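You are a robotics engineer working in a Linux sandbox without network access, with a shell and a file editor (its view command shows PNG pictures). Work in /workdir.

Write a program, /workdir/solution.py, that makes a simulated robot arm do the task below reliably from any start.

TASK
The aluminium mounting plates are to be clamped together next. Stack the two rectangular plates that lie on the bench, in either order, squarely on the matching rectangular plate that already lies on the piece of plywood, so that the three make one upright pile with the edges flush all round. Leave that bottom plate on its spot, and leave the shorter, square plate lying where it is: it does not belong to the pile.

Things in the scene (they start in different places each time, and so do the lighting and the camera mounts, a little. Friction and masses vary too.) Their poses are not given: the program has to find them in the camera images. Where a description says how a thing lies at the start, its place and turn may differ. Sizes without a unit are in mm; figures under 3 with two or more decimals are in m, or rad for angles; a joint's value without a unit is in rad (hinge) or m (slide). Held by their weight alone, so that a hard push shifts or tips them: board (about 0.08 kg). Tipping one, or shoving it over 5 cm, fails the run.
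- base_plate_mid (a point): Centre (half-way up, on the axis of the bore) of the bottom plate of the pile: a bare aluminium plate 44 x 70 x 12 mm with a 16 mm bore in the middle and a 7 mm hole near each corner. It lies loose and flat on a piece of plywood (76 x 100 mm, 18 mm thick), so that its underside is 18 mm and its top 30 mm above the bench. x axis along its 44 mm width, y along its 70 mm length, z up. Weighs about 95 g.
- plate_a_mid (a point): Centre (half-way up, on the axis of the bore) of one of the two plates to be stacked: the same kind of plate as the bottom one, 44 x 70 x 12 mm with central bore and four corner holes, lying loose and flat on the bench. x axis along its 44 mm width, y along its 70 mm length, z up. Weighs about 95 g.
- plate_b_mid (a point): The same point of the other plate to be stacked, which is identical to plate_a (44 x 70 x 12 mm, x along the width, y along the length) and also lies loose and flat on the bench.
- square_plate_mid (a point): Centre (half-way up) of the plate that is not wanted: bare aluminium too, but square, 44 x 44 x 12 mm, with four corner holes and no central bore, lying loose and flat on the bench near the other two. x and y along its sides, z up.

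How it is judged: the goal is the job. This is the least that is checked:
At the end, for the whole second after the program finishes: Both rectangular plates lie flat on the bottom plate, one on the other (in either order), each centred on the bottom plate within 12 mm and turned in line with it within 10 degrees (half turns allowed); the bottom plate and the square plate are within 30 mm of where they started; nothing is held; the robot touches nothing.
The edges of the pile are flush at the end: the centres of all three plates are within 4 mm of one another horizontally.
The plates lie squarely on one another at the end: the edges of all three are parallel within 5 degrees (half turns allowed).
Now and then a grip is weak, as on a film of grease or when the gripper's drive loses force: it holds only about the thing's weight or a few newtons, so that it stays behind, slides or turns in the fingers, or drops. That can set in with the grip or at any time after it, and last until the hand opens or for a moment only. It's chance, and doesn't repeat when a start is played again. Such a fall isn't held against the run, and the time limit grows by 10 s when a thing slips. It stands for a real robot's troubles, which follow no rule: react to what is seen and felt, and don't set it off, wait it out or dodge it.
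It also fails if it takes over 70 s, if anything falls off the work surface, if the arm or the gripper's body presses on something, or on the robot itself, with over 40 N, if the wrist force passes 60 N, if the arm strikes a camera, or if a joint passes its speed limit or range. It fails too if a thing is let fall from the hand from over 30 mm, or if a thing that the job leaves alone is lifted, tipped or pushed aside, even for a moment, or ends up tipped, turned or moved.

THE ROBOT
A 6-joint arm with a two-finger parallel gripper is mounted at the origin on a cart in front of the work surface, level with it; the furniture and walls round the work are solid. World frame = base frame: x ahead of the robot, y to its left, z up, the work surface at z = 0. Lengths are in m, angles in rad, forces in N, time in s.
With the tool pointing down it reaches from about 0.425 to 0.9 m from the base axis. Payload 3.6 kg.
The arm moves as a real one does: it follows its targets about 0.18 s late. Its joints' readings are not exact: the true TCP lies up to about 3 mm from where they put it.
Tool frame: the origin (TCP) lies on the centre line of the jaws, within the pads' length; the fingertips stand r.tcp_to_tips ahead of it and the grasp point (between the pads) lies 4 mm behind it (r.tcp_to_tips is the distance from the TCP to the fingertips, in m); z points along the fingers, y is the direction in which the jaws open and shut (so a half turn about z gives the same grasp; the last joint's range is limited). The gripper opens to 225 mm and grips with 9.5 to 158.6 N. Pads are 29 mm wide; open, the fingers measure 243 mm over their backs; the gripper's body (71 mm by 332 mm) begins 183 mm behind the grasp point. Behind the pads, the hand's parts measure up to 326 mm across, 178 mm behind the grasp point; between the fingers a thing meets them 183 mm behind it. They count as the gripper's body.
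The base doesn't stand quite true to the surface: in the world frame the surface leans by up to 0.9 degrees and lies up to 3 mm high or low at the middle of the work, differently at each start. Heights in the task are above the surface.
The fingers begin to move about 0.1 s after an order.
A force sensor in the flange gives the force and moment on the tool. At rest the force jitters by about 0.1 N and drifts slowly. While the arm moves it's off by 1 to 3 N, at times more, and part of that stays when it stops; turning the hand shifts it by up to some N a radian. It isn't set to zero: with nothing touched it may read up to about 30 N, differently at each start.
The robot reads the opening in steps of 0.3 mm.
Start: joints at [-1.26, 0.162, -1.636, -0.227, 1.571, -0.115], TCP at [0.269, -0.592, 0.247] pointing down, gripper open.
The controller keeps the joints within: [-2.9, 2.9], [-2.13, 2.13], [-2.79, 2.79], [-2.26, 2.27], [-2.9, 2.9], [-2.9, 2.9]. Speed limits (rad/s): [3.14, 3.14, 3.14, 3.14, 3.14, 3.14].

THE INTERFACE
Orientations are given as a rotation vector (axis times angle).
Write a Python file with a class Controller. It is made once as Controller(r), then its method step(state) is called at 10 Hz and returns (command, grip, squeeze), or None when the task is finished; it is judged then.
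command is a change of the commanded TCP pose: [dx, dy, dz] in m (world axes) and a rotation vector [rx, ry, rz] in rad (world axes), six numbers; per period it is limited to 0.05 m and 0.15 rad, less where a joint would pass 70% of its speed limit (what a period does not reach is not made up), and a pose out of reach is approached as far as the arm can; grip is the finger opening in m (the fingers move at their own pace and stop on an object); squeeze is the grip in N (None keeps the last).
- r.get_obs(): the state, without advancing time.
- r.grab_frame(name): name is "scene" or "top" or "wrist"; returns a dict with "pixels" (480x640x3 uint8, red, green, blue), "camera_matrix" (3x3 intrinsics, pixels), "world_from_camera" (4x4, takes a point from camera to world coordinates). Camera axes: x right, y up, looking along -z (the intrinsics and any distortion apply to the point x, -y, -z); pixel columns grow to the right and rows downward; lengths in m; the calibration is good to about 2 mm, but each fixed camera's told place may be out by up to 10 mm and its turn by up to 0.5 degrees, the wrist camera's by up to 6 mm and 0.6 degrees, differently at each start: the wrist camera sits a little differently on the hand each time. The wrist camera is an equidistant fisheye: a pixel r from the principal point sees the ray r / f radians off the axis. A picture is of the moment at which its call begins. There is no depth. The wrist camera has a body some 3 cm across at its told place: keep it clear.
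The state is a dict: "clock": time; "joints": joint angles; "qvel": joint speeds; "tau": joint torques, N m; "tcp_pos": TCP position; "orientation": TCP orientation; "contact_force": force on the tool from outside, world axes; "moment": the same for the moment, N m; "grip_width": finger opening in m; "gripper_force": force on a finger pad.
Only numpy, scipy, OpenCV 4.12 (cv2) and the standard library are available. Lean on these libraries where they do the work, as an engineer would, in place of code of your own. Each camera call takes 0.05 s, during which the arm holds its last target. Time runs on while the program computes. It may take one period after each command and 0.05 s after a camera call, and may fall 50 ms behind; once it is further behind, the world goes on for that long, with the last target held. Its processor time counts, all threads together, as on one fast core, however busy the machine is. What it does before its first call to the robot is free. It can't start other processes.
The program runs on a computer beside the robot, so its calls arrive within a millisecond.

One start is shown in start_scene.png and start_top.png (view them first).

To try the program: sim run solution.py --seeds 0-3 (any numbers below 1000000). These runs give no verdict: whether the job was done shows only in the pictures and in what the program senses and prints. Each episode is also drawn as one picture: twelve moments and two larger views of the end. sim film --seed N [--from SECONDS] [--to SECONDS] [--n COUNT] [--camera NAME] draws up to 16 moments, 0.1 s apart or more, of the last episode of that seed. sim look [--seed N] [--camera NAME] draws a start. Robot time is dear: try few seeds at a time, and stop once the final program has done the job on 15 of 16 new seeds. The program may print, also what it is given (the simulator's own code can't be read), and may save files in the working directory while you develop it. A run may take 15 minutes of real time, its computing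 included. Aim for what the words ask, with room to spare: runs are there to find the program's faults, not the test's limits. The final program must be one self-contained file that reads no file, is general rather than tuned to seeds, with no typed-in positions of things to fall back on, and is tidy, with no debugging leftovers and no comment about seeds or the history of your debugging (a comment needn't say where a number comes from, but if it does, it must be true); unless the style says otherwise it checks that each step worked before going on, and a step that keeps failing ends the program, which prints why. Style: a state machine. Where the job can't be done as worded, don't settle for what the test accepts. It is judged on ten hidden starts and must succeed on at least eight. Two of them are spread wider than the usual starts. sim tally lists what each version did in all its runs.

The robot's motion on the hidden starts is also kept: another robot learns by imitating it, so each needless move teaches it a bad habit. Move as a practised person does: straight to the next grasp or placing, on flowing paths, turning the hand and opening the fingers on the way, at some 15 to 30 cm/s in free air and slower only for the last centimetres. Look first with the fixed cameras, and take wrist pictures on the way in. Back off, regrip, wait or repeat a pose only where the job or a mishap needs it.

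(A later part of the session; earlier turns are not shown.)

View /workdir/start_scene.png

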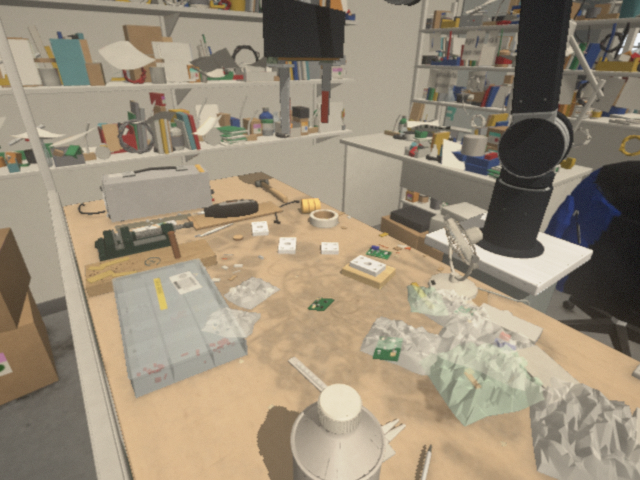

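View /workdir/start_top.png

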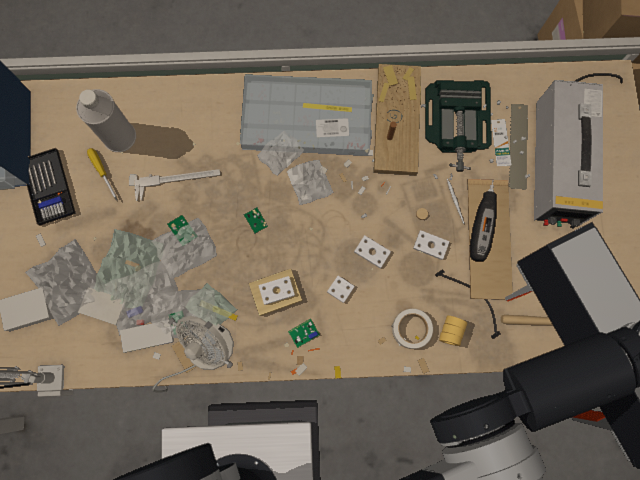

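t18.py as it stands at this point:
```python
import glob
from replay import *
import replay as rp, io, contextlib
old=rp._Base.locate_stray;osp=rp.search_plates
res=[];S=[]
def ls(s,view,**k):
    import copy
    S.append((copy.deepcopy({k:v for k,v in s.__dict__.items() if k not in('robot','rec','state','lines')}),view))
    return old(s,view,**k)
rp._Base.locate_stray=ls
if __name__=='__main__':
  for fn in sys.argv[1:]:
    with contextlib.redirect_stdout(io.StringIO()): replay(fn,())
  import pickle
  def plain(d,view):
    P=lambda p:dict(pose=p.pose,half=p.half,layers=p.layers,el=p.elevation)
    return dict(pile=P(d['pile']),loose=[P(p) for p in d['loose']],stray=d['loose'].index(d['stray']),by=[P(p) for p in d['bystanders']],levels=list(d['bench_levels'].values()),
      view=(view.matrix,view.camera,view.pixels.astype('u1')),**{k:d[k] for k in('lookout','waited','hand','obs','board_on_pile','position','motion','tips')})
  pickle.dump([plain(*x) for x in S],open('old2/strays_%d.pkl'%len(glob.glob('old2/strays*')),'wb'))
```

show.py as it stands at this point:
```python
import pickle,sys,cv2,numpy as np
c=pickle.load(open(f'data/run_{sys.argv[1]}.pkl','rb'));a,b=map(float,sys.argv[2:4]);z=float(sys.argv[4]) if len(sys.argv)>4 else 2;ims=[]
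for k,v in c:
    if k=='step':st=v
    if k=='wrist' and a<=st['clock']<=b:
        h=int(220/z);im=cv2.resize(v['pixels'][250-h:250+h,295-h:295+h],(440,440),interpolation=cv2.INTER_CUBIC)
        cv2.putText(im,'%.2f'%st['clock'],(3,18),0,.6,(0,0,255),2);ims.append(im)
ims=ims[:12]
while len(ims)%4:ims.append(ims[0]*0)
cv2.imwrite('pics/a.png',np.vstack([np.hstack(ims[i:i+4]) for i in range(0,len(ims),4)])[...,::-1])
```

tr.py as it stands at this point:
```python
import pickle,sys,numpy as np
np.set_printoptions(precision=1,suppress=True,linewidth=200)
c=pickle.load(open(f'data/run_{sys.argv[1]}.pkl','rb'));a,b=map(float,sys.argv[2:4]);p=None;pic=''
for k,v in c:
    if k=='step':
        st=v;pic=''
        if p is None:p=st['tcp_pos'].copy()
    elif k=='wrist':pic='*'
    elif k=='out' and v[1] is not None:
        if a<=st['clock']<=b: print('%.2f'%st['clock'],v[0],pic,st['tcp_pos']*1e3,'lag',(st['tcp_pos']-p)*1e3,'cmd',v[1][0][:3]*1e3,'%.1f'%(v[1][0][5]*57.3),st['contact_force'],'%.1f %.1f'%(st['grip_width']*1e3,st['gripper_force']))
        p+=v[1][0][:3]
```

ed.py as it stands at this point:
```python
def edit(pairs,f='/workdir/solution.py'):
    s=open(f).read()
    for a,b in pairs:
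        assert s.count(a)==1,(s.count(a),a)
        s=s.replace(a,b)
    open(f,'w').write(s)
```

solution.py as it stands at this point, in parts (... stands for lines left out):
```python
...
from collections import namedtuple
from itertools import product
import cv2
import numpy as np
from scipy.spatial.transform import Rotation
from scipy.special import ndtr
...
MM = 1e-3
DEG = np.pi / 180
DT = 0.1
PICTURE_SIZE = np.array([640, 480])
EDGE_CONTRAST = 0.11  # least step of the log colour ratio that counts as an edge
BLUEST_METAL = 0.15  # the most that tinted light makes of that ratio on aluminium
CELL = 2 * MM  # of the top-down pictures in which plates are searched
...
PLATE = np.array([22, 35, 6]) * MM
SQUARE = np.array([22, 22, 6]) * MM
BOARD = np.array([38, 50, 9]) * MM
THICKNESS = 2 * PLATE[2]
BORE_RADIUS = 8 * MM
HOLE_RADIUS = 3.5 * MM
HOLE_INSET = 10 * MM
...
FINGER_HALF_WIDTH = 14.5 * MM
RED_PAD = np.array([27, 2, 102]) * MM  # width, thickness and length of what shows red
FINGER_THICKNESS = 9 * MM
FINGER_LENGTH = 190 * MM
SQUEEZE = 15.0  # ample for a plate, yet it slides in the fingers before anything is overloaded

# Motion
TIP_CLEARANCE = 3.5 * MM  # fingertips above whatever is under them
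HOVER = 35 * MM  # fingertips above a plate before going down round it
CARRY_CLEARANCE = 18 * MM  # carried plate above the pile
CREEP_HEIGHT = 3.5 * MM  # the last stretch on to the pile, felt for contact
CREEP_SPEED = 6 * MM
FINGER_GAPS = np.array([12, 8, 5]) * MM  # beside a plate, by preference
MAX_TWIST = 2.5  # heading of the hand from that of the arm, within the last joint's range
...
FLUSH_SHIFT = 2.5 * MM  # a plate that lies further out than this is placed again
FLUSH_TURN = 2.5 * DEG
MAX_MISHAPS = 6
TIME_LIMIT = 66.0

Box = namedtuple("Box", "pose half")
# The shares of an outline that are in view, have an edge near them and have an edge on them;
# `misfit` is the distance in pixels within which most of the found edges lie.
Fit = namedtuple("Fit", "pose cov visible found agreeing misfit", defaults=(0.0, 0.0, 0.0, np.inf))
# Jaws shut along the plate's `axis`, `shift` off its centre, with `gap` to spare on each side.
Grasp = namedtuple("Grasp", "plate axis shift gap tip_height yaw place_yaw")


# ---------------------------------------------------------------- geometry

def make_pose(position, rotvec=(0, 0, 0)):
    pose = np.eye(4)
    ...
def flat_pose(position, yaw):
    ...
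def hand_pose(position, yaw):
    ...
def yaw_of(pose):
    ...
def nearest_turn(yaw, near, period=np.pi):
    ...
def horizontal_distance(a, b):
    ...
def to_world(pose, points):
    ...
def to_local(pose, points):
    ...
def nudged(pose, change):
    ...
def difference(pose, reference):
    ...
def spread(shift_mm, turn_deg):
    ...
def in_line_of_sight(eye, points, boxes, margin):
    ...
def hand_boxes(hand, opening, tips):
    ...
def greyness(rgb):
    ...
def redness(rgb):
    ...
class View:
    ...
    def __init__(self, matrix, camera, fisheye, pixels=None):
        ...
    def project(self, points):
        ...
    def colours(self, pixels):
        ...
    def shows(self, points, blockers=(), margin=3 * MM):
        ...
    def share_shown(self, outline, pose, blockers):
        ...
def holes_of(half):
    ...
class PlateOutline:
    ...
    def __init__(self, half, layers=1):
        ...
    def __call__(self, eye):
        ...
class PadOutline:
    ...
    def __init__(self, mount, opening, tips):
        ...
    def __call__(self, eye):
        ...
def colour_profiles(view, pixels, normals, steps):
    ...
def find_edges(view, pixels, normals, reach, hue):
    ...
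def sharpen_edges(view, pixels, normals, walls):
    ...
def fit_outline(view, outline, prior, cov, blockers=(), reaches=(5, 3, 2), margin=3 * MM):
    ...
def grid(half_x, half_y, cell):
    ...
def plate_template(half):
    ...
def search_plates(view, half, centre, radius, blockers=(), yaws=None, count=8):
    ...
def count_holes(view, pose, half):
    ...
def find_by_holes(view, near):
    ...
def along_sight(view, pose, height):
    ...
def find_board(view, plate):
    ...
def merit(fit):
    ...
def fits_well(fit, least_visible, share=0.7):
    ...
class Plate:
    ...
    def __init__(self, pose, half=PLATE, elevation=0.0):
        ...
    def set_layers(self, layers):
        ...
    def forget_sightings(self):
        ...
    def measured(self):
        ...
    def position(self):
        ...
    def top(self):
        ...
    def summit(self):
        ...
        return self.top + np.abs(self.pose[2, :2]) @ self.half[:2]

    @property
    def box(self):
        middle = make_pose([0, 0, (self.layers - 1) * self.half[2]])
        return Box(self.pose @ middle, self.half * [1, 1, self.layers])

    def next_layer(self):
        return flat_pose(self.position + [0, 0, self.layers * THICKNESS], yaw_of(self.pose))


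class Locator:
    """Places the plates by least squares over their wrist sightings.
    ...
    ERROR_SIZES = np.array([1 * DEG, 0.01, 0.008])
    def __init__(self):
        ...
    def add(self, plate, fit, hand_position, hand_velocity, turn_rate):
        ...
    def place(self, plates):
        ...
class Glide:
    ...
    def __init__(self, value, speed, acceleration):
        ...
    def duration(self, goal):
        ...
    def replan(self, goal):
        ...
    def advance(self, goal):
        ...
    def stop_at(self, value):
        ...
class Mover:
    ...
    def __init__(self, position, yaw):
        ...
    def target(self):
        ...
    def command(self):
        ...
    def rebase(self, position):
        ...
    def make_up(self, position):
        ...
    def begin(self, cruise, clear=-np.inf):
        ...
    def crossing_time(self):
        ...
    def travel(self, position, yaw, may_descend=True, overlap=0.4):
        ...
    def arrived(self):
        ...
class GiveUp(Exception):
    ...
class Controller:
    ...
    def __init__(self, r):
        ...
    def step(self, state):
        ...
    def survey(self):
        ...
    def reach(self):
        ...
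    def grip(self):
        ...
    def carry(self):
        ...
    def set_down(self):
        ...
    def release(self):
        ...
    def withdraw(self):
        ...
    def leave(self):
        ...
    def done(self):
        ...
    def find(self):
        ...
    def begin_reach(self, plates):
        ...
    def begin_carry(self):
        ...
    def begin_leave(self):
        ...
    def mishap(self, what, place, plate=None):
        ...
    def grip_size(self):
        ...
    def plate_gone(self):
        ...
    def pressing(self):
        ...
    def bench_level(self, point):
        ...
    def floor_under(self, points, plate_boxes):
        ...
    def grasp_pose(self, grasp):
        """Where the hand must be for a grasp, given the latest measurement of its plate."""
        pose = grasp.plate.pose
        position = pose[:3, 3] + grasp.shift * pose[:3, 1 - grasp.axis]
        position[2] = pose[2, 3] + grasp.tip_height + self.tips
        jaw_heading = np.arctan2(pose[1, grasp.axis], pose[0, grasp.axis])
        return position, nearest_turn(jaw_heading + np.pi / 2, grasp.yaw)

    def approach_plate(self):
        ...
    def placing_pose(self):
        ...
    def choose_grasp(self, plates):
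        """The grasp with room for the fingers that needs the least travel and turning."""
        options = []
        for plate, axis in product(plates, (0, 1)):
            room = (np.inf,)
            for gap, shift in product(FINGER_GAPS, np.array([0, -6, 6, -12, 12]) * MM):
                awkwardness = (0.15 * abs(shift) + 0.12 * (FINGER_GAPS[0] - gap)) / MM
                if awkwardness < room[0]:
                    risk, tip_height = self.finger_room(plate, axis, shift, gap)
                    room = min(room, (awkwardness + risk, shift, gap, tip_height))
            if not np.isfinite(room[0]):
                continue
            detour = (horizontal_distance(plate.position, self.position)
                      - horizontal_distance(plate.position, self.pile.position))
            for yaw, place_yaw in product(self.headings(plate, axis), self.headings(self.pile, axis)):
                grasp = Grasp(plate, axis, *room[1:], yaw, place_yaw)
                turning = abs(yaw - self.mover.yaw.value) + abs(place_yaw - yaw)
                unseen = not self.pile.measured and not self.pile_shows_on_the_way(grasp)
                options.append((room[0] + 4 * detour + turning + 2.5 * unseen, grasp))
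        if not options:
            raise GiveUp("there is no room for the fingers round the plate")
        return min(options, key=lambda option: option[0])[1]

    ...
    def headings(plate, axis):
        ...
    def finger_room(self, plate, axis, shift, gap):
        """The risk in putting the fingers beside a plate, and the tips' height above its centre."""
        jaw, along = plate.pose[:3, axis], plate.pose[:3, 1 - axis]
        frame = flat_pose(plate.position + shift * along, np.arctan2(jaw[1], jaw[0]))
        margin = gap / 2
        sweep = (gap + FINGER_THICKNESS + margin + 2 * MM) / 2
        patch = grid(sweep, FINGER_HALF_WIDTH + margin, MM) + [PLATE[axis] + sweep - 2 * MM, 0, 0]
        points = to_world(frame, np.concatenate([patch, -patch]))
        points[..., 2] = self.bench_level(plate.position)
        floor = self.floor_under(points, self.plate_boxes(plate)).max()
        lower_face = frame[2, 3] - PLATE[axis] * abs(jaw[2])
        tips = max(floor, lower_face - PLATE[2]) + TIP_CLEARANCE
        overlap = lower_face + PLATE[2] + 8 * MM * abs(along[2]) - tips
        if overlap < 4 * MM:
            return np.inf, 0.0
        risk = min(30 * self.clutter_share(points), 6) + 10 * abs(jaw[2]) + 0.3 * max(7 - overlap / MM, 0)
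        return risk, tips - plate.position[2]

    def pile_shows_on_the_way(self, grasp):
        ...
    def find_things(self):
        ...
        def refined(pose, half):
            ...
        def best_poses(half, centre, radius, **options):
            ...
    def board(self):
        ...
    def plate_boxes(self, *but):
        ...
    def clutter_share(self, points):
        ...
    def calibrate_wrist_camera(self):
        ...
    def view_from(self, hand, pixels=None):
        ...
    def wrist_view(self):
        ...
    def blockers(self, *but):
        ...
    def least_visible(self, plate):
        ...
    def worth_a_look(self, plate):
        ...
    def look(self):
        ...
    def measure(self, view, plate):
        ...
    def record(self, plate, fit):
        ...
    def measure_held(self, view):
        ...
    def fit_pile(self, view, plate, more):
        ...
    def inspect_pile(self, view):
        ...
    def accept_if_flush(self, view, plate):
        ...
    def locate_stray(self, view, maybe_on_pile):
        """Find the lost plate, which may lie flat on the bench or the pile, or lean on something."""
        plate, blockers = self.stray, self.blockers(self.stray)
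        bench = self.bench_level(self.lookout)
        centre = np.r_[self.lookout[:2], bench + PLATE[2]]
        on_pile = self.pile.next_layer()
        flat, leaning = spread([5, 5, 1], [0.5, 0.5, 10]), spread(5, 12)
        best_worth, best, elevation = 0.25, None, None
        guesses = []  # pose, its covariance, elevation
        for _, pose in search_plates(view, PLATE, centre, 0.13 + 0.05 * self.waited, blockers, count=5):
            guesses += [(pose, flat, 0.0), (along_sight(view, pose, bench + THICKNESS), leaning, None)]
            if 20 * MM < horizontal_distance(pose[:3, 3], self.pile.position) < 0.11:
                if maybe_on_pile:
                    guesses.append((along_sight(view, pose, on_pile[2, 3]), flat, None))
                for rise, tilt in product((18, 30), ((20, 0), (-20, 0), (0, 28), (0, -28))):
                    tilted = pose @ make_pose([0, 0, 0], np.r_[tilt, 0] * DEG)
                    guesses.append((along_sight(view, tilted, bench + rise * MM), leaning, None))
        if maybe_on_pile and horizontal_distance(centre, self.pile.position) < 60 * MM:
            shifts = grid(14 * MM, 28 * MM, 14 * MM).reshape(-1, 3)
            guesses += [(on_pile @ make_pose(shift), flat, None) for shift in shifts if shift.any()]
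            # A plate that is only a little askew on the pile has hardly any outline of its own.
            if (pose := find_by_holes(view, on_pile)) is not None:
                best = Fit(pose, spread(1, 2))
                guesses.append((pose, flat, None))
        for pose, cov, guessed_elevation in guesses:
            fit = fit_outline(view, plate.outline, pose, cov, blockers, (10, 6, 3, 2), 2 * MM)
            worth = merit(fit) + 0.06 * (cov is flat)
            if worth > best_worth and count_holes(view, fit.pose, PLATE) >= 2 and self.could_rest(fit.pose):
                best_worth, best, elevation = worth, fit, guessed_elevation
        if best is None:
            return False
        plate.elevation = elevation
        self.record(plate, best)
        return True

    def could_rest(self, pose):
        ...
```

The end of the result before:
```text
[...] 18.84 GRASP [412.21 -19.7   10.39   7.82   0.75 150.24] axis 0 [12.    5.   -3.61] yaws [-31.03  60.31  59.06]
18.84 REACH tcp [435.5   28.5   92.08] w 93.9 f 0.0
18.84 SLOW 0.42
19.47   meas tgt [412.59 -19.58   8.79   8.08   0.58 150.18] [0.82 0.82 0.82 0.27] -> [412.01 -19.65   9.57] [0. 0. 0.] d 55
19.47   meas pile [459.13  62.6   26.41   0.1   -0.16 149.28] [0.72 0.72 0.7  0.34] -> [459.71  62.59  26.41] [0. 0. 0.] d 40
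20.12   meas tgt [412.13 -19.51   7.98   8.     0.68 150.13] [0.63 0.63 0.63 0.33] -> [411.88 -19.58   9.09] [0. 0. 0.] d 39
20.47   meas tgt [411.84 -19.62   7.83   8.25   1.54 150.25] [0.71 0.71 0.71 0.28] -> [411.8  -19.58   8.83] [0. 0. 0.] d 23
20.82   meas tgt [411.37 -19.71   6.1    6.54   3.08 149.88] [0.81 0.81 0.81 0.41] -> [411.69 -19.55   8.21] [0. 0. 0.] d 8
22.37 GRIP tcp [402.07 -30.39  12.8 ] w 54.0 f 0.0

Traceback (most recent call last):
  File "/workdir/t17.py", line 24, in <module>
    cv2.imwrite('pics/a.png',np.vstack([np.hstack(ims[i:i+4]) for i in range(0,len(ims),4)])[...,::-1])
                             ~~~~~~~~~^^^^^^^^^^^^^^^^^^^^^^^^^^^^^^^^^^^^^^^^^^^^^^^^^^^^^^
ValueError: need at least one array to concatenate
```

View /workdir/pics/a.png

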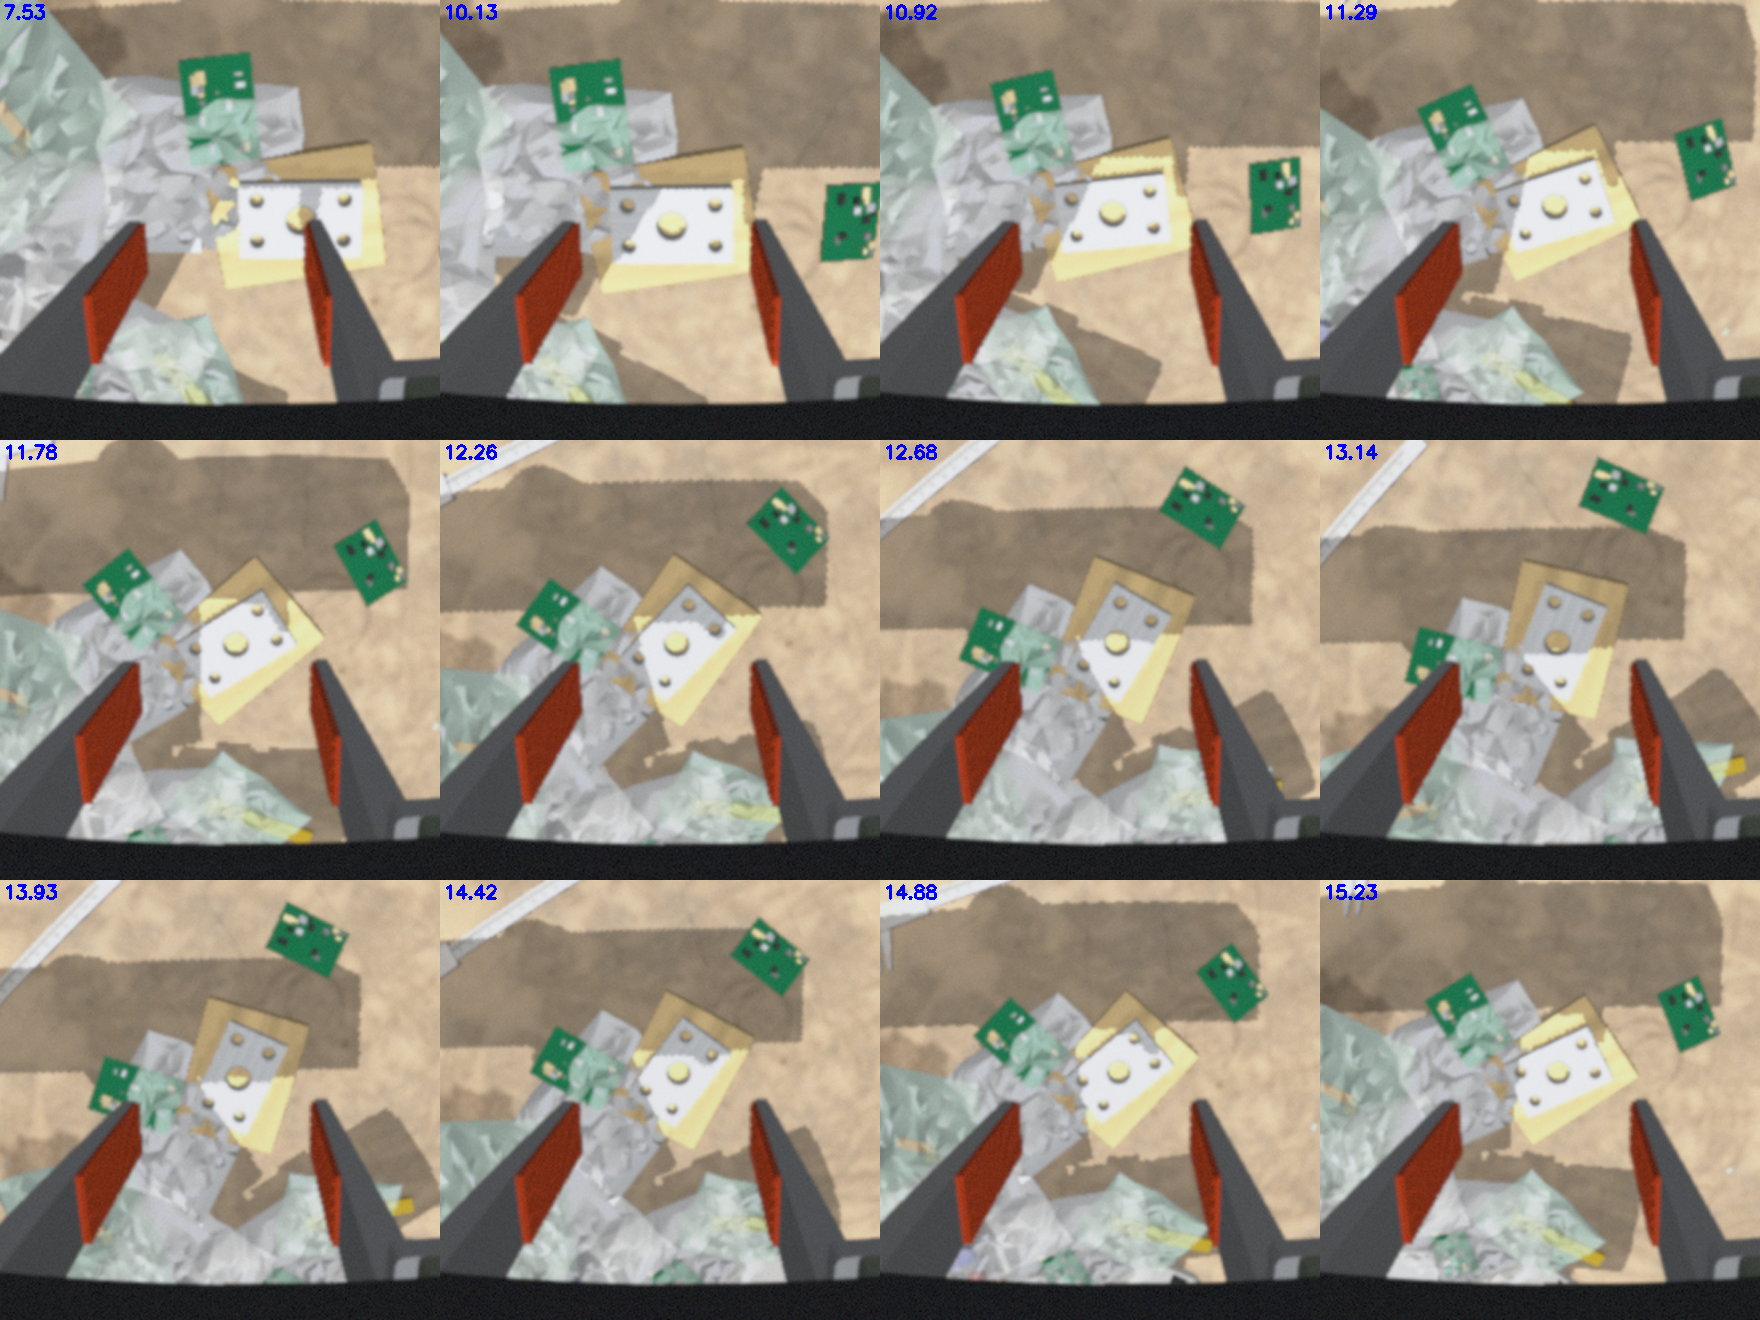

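```bash
cd /workdir && sed -i 's|^def replay|import os\nif os.environ.get("OFF"):exec("OFF="+os.environ["OFF"]+"\\n"+open("lean.py").read().replace("_Dev","_Dev2"))\ndef replay|' replay.py && OFF="((0,.039,0),(0,.040,0))" python3 t18.py old2/lean183.pkl; python3 t19.py 24 | tail -75 | grep -E "search|^2[34]|merit 0.[3-9]"; python3 show.py stream 18.5 23 2.4
```

View /workdir/pics/a.png

```text
  search [(0.49, array([570.66,  97.75,  37.5 ])), (0.49, array([500.86, -18.89, 172.5 ])), (0.48, array([411.71, -32.47, 135.  ])), (0.47, array([526.58,  74.75,  30.  ])), (0.46, array([494.08,   6.21, 172.5 ]))]
  search [(0.49, array([570.57,  97.91,  37.5 ])), (0.49, array([500.77, -18.73, 172.5 ])), (0.48, array([411.62, -32.3 , 135.  ])), (0.48, array([526.49,  74.91,  30.  ])), (0.46, array([493.99,   6.37, 172.5 ]))]
  search [(0.76, array([ 403.1 , -164.95,  172.5 ])), (0.61, array([ 472.88, -118.54,   22.5 ])), (0.49, array([406.84, -58.49,  67.5 ])), (0.48, array([377.65, -44.65,  60.  ])), (0.38, array([ 519.05, -244.31,  135.  ]))]
  search [(0.56, array([ 479.54, -103.16,   22.5 ])), (0.49, array([ 488.99, -130.7 ,   15.  ])), (0.49, array([533.75, -45.82, 157.5 ])), (0.39, array([462.81, -10.51, 112.5 ])), (0.36, array([ 494.18, -237.81,  112.5 ]))]
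  search [(0.76, array([411.16, -10.84, 157.5 ])), (0.61, array([456.76,  60.85, 150.  ])), (0.46, array([543.  ,  70.69, 112.5 ])), (0.41, array([435.18, -20.79, 157.5 ])), (0.4, array([377.6 , 126.52,  97.5 ]))]
23 True 0 2 [414.43  -8.45  21.22 -10.63 -22.78 152.55] None pile [458.58  62.56  27.85 148.87] bench 3.0 0.25 s
     [459.81  62.16  28.78   0.     0.   149.06] -> [459.41  61.98  28.53   0.1   -0.15 149.37] [0.71 0.71 0.69 0.37] merit 0.67 False
  search [(0.81, array([413.83, -19.67, 150.  ])), (0.55, array([459.1 ,  62.73, 150.  ])), (0.51, array([395.01,  99.73, 150.  ])), (0.45, array([542.25,  66.49, 112.5 ])), (0.43, array([361.81,  54.24,  60.  ]))]
     [413.83 -19.67  10.51   0.     0.   150.  ] -> [413.3  -19.69  10.54   0.19   0.   150.15] [0.77 0.77 0.73 0.46] merit 0.70 True
     [415.28 -20.01  16.51   0.     0.   150.  ] -> [418.78 -18.5   34.21   9.82 -26.79 145.99] [0.72 0.7  0.56 1.53] merit 0.40 False
     [416.73 -20.35  22.51   6.99  26.1  148.02] -> [412.97 -19.64  10.38   7.82   0.75 150.24] [0.8  0.8  0.8  0.31] merit 0.80 True
     [416.73 -20.35  22.51 -36.43   9.76 146.12] -> [419.19 -18.21  36.33  -0.96 -15.8  149.  ] [0.78 0.77 0.55 2.36] merit 0.32 False
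     [416.73 -20.35  22.51  36.43  -9.76 146.12] -> [412.62 -19.37  11.95  34.92   0.26 147.1 ] [0.75 0.75 0.69 0.7 ] merit 0.62 False
     [419.64 -21.03  34.51   6.99  26.1  148.02] -> [419.26 -17.82  38.     4.71  11.37 151.5 ] [0.64 0.62 0.49 1.98] merit 0.34 False
     [419.64 -21.03  34.51  -6.99 -26.1  148.02] -> [419.72 -18.94  44.06  -0.69 -28.43 146.14] [0.84 0.82 0.59 1.8 ] merit 0.35 False
     [419.64 -21.03  34.51 -36.43   9.76 146.12] -> [419.93 -18.92  42.43  -1.37 -25.63 146.99] [0.85 0.84 0.57 2.03] merit 0.30 False
24 True None 5 [412.97 -19.64  10.38   7.82   0.75 150.24] None pile [459.81  62.16  28.78 149.06] bench 3.6 0.37 s
```

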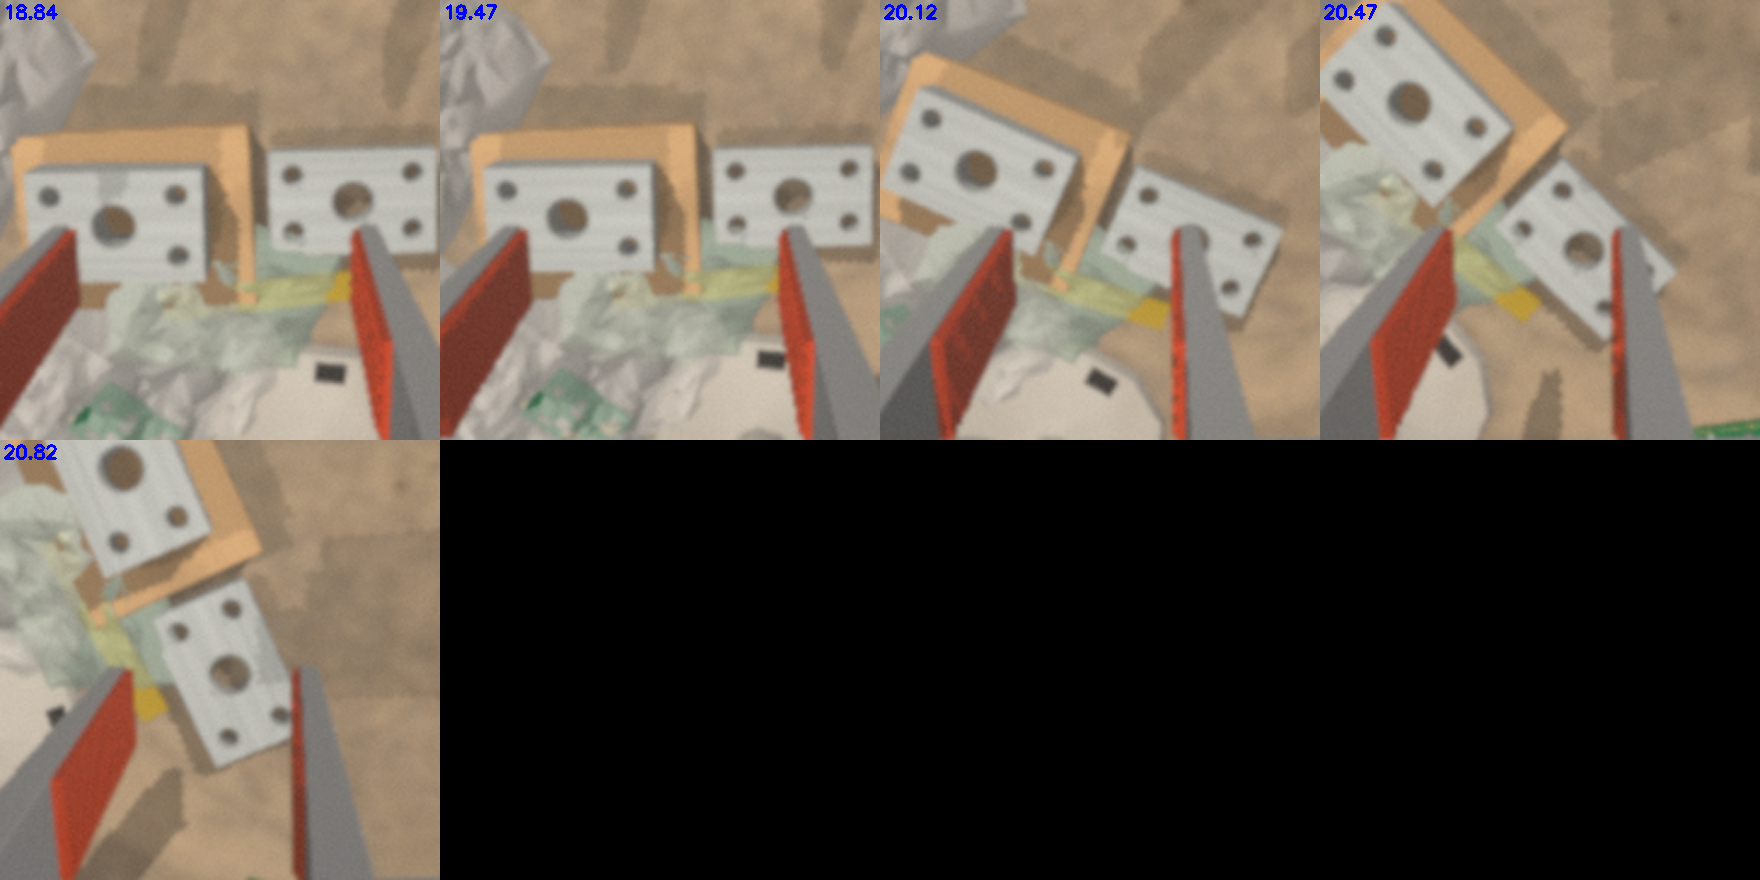

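```bash
cd /workdir && python3 tr.py stream 21.6 23; python3 - <<'E'
from ed import edit
edit([('''            worth = merit(fit) + 0.06 * (cov is flat)
''','''            if cov is leaning and fit.pose[2, 3] < centre[2] + 4 * MM:
                continue  # too low to be leaning on anything
            worth = merit(fit) + 0.1 * (cov is flat)
'''),
("best_worth, best, elevation = 0.25, None, None","best_worth, best, elevation = 0.3, None, None"),
('''        position[2] = pose[2, 3] + grasp.tip_height + self.tips
''','''        lowest = self.bench_level(position) + TIP_CLEARANCE
        position[2] = max(pose[2, 3] + grasp.tip_height, lowest) + self.tips
'''),
("TIP_CLEARANCE = 3.5 * MM","TIP_CLEARANCE = 4.5 * MM"),
("0.3 * max(7 - overlap / MM, 0)","0.3 * max(6 - overlap / MM, 0)"),
("        if overlap < 4 * MM:","        if overlap < 3.5 * MM:"),
],f='/workdir/solution.py')
E
python3 t19.py | cut -c1-75; sim look --seed 183 --camera scene
```

```text
21.67 reach  [410.4 -29.2  40.1] lag [5.1 0.2 9.2] cmd [0. 0. 0.] 0.0 [4.1 9.  8.2] 54.0 0.0
21.77 reach  [409.3 -29.4  36.5] lag [4.  0.1 5.6] cmd [0. 0. 0.] 0.0 [2.7 8.6 8.6] 54.0 0.0
21.87 reach  [407.8 -29.5  34.3] lag [ 2.5 -0.   3.4] cmd [-3.5 -0.6 -3. ] 0.0 [4.6 9.  8.5] 54.0 0.0
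21.97 reach  [406.6 -29.7  32.8] lag [4.8 0.3 4.9] cmd [ 0.   0.  -6.9] 0.0 [5.4 9.4 9.6] 54.0 0.0
22.07 reach  [404.5 -30.1  30.3] lag [ 2.7 -0.   9.2] cmd [ 0.   0.  -7.7] 0.0 [ 3.5  9.4 10.2] 54.0 0.0
22.17 reach  [403.  -30.3  25.2] lag [ 1.3 -0.3 11.9] cmd [ 0.   0.  -5.4] 0.0 [ 4.3  9.1 10.1] 54.0 0.0
22.27 reach  [402.4 -30.4  18.7] lag [ 0.7 -0.4 10.9] cmd [ 0.   0.  -0.9] 0.0 [4.7 8.8 8.7] 54.0 0.0
22.37 grip  [402.1 -30.4  12.8] lag [ 0.3 -0.4  5.8] cmd [0. 0. 0.] 0.0 [4.3 8.4 8.3] 54.0 0.0
0 True 0 3 [ 497.7  -153.67    4.18    0.      0.    163.98] 0.0 pile [444.
1 True None 5 [449.3  -92.39  42.66   0.     0.   161.1 ] None pile [443.93
2 True 0 3 [ 410.17 -194.51    4.59    0.      0.      3.1 ] 0.0 pile [ 411
3 True None 3 [ 423.94 -102.51   46.38   -0.02   -0.05   -0.58] None pile [
4 True None 2 [440.65 -56.46  38.8    0.01   0.     0.82] None pile [436.54
5 True None 3 [420.78 -79.23  48.17   0.     0.02   3.91] None pile [438.04
6 True None 2 [517.63 -92.64  34.81  -0.04  -0.01 171.57] None pile [514.26
7 True None 4 [ 597.61 -104.11    6.65    0.      0.    163.87] 0.0 pile [5
8 True 0 5 [ 597.38 -103.74    6.55    0.      0.    163.89] 0.0 pile [509.
9 True None 4 [ 593.96 -103.94    4.65    0.      0.    161.62] 0.0 pile [5
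10 True 0 5 [ 593.99 -105.1     4.33    0.      0.    161.58] 0.0 pile [508
11 True 0 5 [ 441.12 -159.77    6.83    0.      0.     55.43] 0.0 pile [ 51
12 True None 2 [ 675.49 -222.9     3.68    0.      0.    141.44] 0.0 pile [
13 True None 5 [ 579.37 -210.7     5.18    0.      0.     32.01] 0.0 pile [
14 True None 5 [ 574.84 -209.16    5.05    0.      0.     32.11] 0.0 pile [
15 True 0 3 [ 495.84 -101.88    3.14    0.      0.      2.3 ] 0.0 pile [500
16 True None 5 [495.94 -30.32  44.72  -0.03   0.02   4.34] None pile [500.2
17 True None 2 [502.9    7.54  44.62  -0.     0.01  -3.85] None pile [500.2
18 True None 5 [500.76  11.37  44.57  -0.03   0.05  -3.96] None pile [500.2
19 True None 5 [500.71  11.54  44.52  -0.03  -0.04  -3.99] None pile [500.2
20 True None 5 [500.72  11.53  44.52  -0.04  -0.04  -3.92] None pile [500.2
21 True 0 5 [ 399.88 -164.92    7.08    0.      0.    172.6 ] 0.0 pile [ 47
22 True None 4 [ 484.66 -137.     48.43    0.1    -0.04   21.48] None pile 
23 True 0 2 [412.22 -14.42   9.61   0.     0.   150.22] 0.0 pile [458.58  6
24 True None 5 [413.3  -19.69  10.54   0.     0.   150.15] 0.0 pile [459.81
picture: /workdir/pics/look_247.png
```

```bash
cd /workdir && python3 t19.py 23 | tail -70 | grep -E "^2[34]|merit 0.[3-9]"
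```

View /workdir/pics/look_247.png

```text
     [458.57  62.56  27.82   0.     0.   148.87] -> [458.58  62.56  27.85   0.01   0.12 148.87] [0.97 0.97 0.97 0.44] merit 0.97 False
     [458.57  62.56  27.82   0.     0.   148.87] -> [459.54  62.86  27.16   0.51   0.14 148.82] [0.96 0.96 0.78 1.77] merit 0.59 False
     [411.16 -10.84   9.59   0.     0.   157.5 ] -> [412.22 -14.42   9.61  -0.03  -0.01 150.22] [0.43 0.43 0.38 0.85] merit 0.33 True
     [412.77  -9.06  15.59   0.     0.   157.5 ] -> [414.43  -8.45  21.22 -10.63 -22.78 152.55] [0.81 0.81 0.6  1.8 ] merit 0.40 True
     [414.38  -7.28  21.59   5.45  27.39 155.36] -> [415.31  -7.45  24.42 -10.45 -23.66 152.42] [0.8  0.8  0.57 1.61] merit 0.34 True
     [414.38  -7.28  21.59  -5.45 -27.39 155.36] -> [415.31  -7.33  24.56 -10.05 -23.88 152.43] [0.77 0.77 0.55 1.42] merit 0.33 True
     [414.38  -7.28  21.59 -38.22   7.6  153.3 ] -> [414.36  -7.94  21.9  -11.29 -22.08 152.92] [0.76 0.76 0.57 1.25] merit 0.38 True
     [414.38  -7.28  21.59  38.22  -7.6  153.3 ] -> [417.65  -6.18  30.7   -8.69 -27.33 151.15] [0.8  0.8  0.59 1.31] merit 0.39 False
     [417.61  -3.71  33.59  -5.45 -27.39 155.36] -> [418.28  -4.78  34.24  -9.89 -27.15 151.61] [0.71 0.71 0.54 1.23] merit 0.36 False
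     [417.61  -3.71  33.59 -38.22   7.6  153.3 ] -> [417.92  -5.05  33.08 -10.84 -26.22 151.83] [0.71 0.71 0.54 1.22] merit 0.36 False
     [417.61  -3.71  33.59  38.22  -7.6  153.3 ] -> [420.18  -3.64  39.49  -8.52 -29.72 150.73] [0.78 0.78 0.57 1.13] merit 0.36 False
     [540.49  72.27  33.59 -27.41  18.31 109.92] -> [542.3   73.37  32.53 -40.39  36.76 109.71] [0.49 0.48 0.41 0.95] merit 0.33 False
23 True 0 2 [412.22 -14.42   9.61   0.     0.   150.22] 0.0 pile [458.58  62.56  27.85 148.87] bench 3.6 0.28 s
24 True None 5 [413.3  -19.69  10.54   0.     0.   150.15] 0.0 pile [459.81  62.16  28.78 149.06] bench 4.5 0.32 s
```

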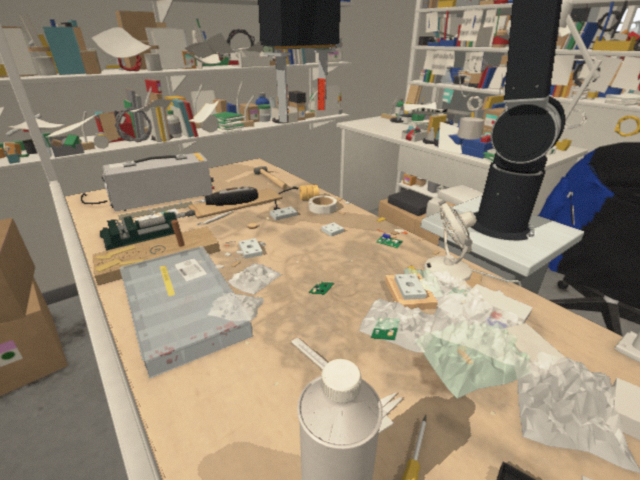

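```bash
cd /workdir && sed -i 's/merit(fit) + 0.1 \* (cov is flat)/merit(fit) + 0.03 * (cov is flat)/; s/best_worth, best, elevation = 0.3, None, None/best_worth, best, elevation = 0.25, None, None/' solution.py && python3 t19.py | cut -c1-75 | awk '{print}' | sed -n '1,25p' | grep -vE " 0\.      0\.  " ; python3 - <<'E'
import pickle,glob,numpy as np
d=pickle.load(open(sorted(glob.glob('data/s0_*'))[1],'rb'));f=d['scene'];K=f['camera_matrix'];T=np.array(f['world_from_camera'])
def ray(u,v): return T[:3,:3]@np.array([(u-K[0][2])/K[0][0],-(v-K[1][2])/K[1][1],-1])
e=T[:3,3];r=ray(448,268);b=e-r*e[2]/r[2];print('base',b)
r=ray(447,198);t=np.linalg.norm((b-e)[:2])/np.linalg.norm(r[:2]);print('top',e+t*r)
E
```

```text
1 True None 5 [449.3  -92.39  42.66   0.     0.   161.1 ] None pile [443.93
3 True None 3 [ 423.94 -102.51   46.38   -0.02   -0.05   -0.58] None pile [
4 True None 2 [440.65 -56.46  38.8    0.01   0.     0.82] None pile [436.54
5 True None 3 [420.78 -79.23  48.17   0.     0.02   3.91] None pile [438.04
6 True None 2 [517.39 -93.65  32.48  -0.21  -1.5  171.52] None pile [514.26
16 True None 5 [495.94 -30.32  44.72  -0.03   0.02   4.34] None pile [500.2
17 True None 3 [502.29   9.24  44.83   0.     0.    -5.54] None pile [500.2
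18 True None 5 [500.76  11.37  44.57  -0.03   0.05  -3.96] None pile [500.2
19 True None 5 [500.71  11.54  44.52  -0.03  -0.04  -3.99] None pile [500.2
20 True None 5 [500.72  11.53  44.52  -0.04  -0.04  -3.92] None pile [500.2
22 True None 4 [ 484.66 -137.     48.43    0.1    -0.04   21.48] None pile 
23 True 0 2 [414.43  -8.45  21.22 -10.63 -22.78 152.55] None pile [458.58  
24 True None 5 [413.3  -19.69  10.54   0.     0.   150.15] 0.0 pile [459.81
base [0.28007322 0.02459174 0.        ]
top [0.2942577  0.00071777 0.16988586]
```

```bash
cd /workdir && python3 - <<'E'
from ed import edit
edit([('''# Jaws shut along the plate's `axis`, `shift` off its centre, with `gap` to spare on each side.
Grasp = namedtuple("Grasp", "plate axis shift gap tip_height yaw place_yaw")''',
'''# Jaws shut along the plate's `axis`, `shift` off its centre, with `gap` to spare on each side;
# what lies under the fingers reaches up to `floor` above the bench.
Grasp = namedtuple("Grasp", "plate axis shift gap floor yaw place_yaw")'''),
('''        lowest = self.bench_level(position) + TIP_CLEARANCE
        position[2] = max(pose[2, 3] + grasp.tip_height, lowest) + self.tips
''','''        floor = max(grasp.plate.lower_side(grasp.axis) - PLATE[2], self.bench_level(position) + grasp.floor)
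        position[2] = floor + TIP_CLEARANCE + self.tips
'''),
('''                    risk, tip_height = self.finger_room(plate, axis, shift, gap)
                    room = min(room, (awkwardness + risk, shift, gap, tip_height))
''','''                    risk, floor = self.finger_room(plate, axis, shift, gap)
                    room = min(room, (awkwardness + risk, shift, gap, floor))
'''),
('''and the tips' height above its centre."""''','''and the height of what is under them."""'''),
('''        points[..., 2] = self.bench_level(plate.position)
        floor = self.floor_under(points, self.plate_boxes(plate)).max()
        lower_face = frame[2, 3] - PLATE[axis] * abs(jaw[2])
        tips = max(floor, lower_face - PLATE[2]) + TIP_CLEARANCE
        overlap = lower_face + PLATE[2] + 8 * MM * abs(along[2]) - tips
''','''        points[..., 2] = bench = self.bench_level(points.mean((0, 1)))
        floor = self.floor_under(points, self.plate_boxes(plate)).max()
        side = plate.lower_side(axis)
        tips = max(floor, side - PLATE[2]) + TIP_CLEARANCE
        overlap = side + PLATE[2] + 8 * MM * abs(along[2]) - tips
'''),
("        return risk, tips - plate.position[2]\n","        return risk, floor - bench\n"),
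('''    def next_layer(self):''','''    def lower_side(self, axis):
        """Height of the middle of the lower of the two sides at the ends of an axis."""
        return self.position[2] - self.half[axis] * abs(self.pose[2, axis])

    def next_layer(self):'''),
],f='/workdir/solution.py')
E
(cat solution.py devtail.py; echo "STREAM=1;OFF=((0,.039,0),(0,.040,0))"; cat lean.py) > dev.py; sim run dev.py --seeds 183 | grep -v SLOW; awk 'length>104' solution.py | wc -l;  awk 'length>108 {print FNR": "$0}' solution.py
```

```text
seed 183: stopped at 17.79 s: the force at the wrist passed 60 N (17.79 s, 0.92 s of it while the program computed)
  peaks (forces smoothed over 0.04 s; joint_speed as a share of its limit): {'wrist_N': 63.58, 'joint_speed': 0.41}
  printed:
    6.5 s: the plate slipped from the fingers
    13.1 s: the plate does not lie flush
seed 183 drawn, picture: /workdir/pics/film_33_183.png
1 run
8
```

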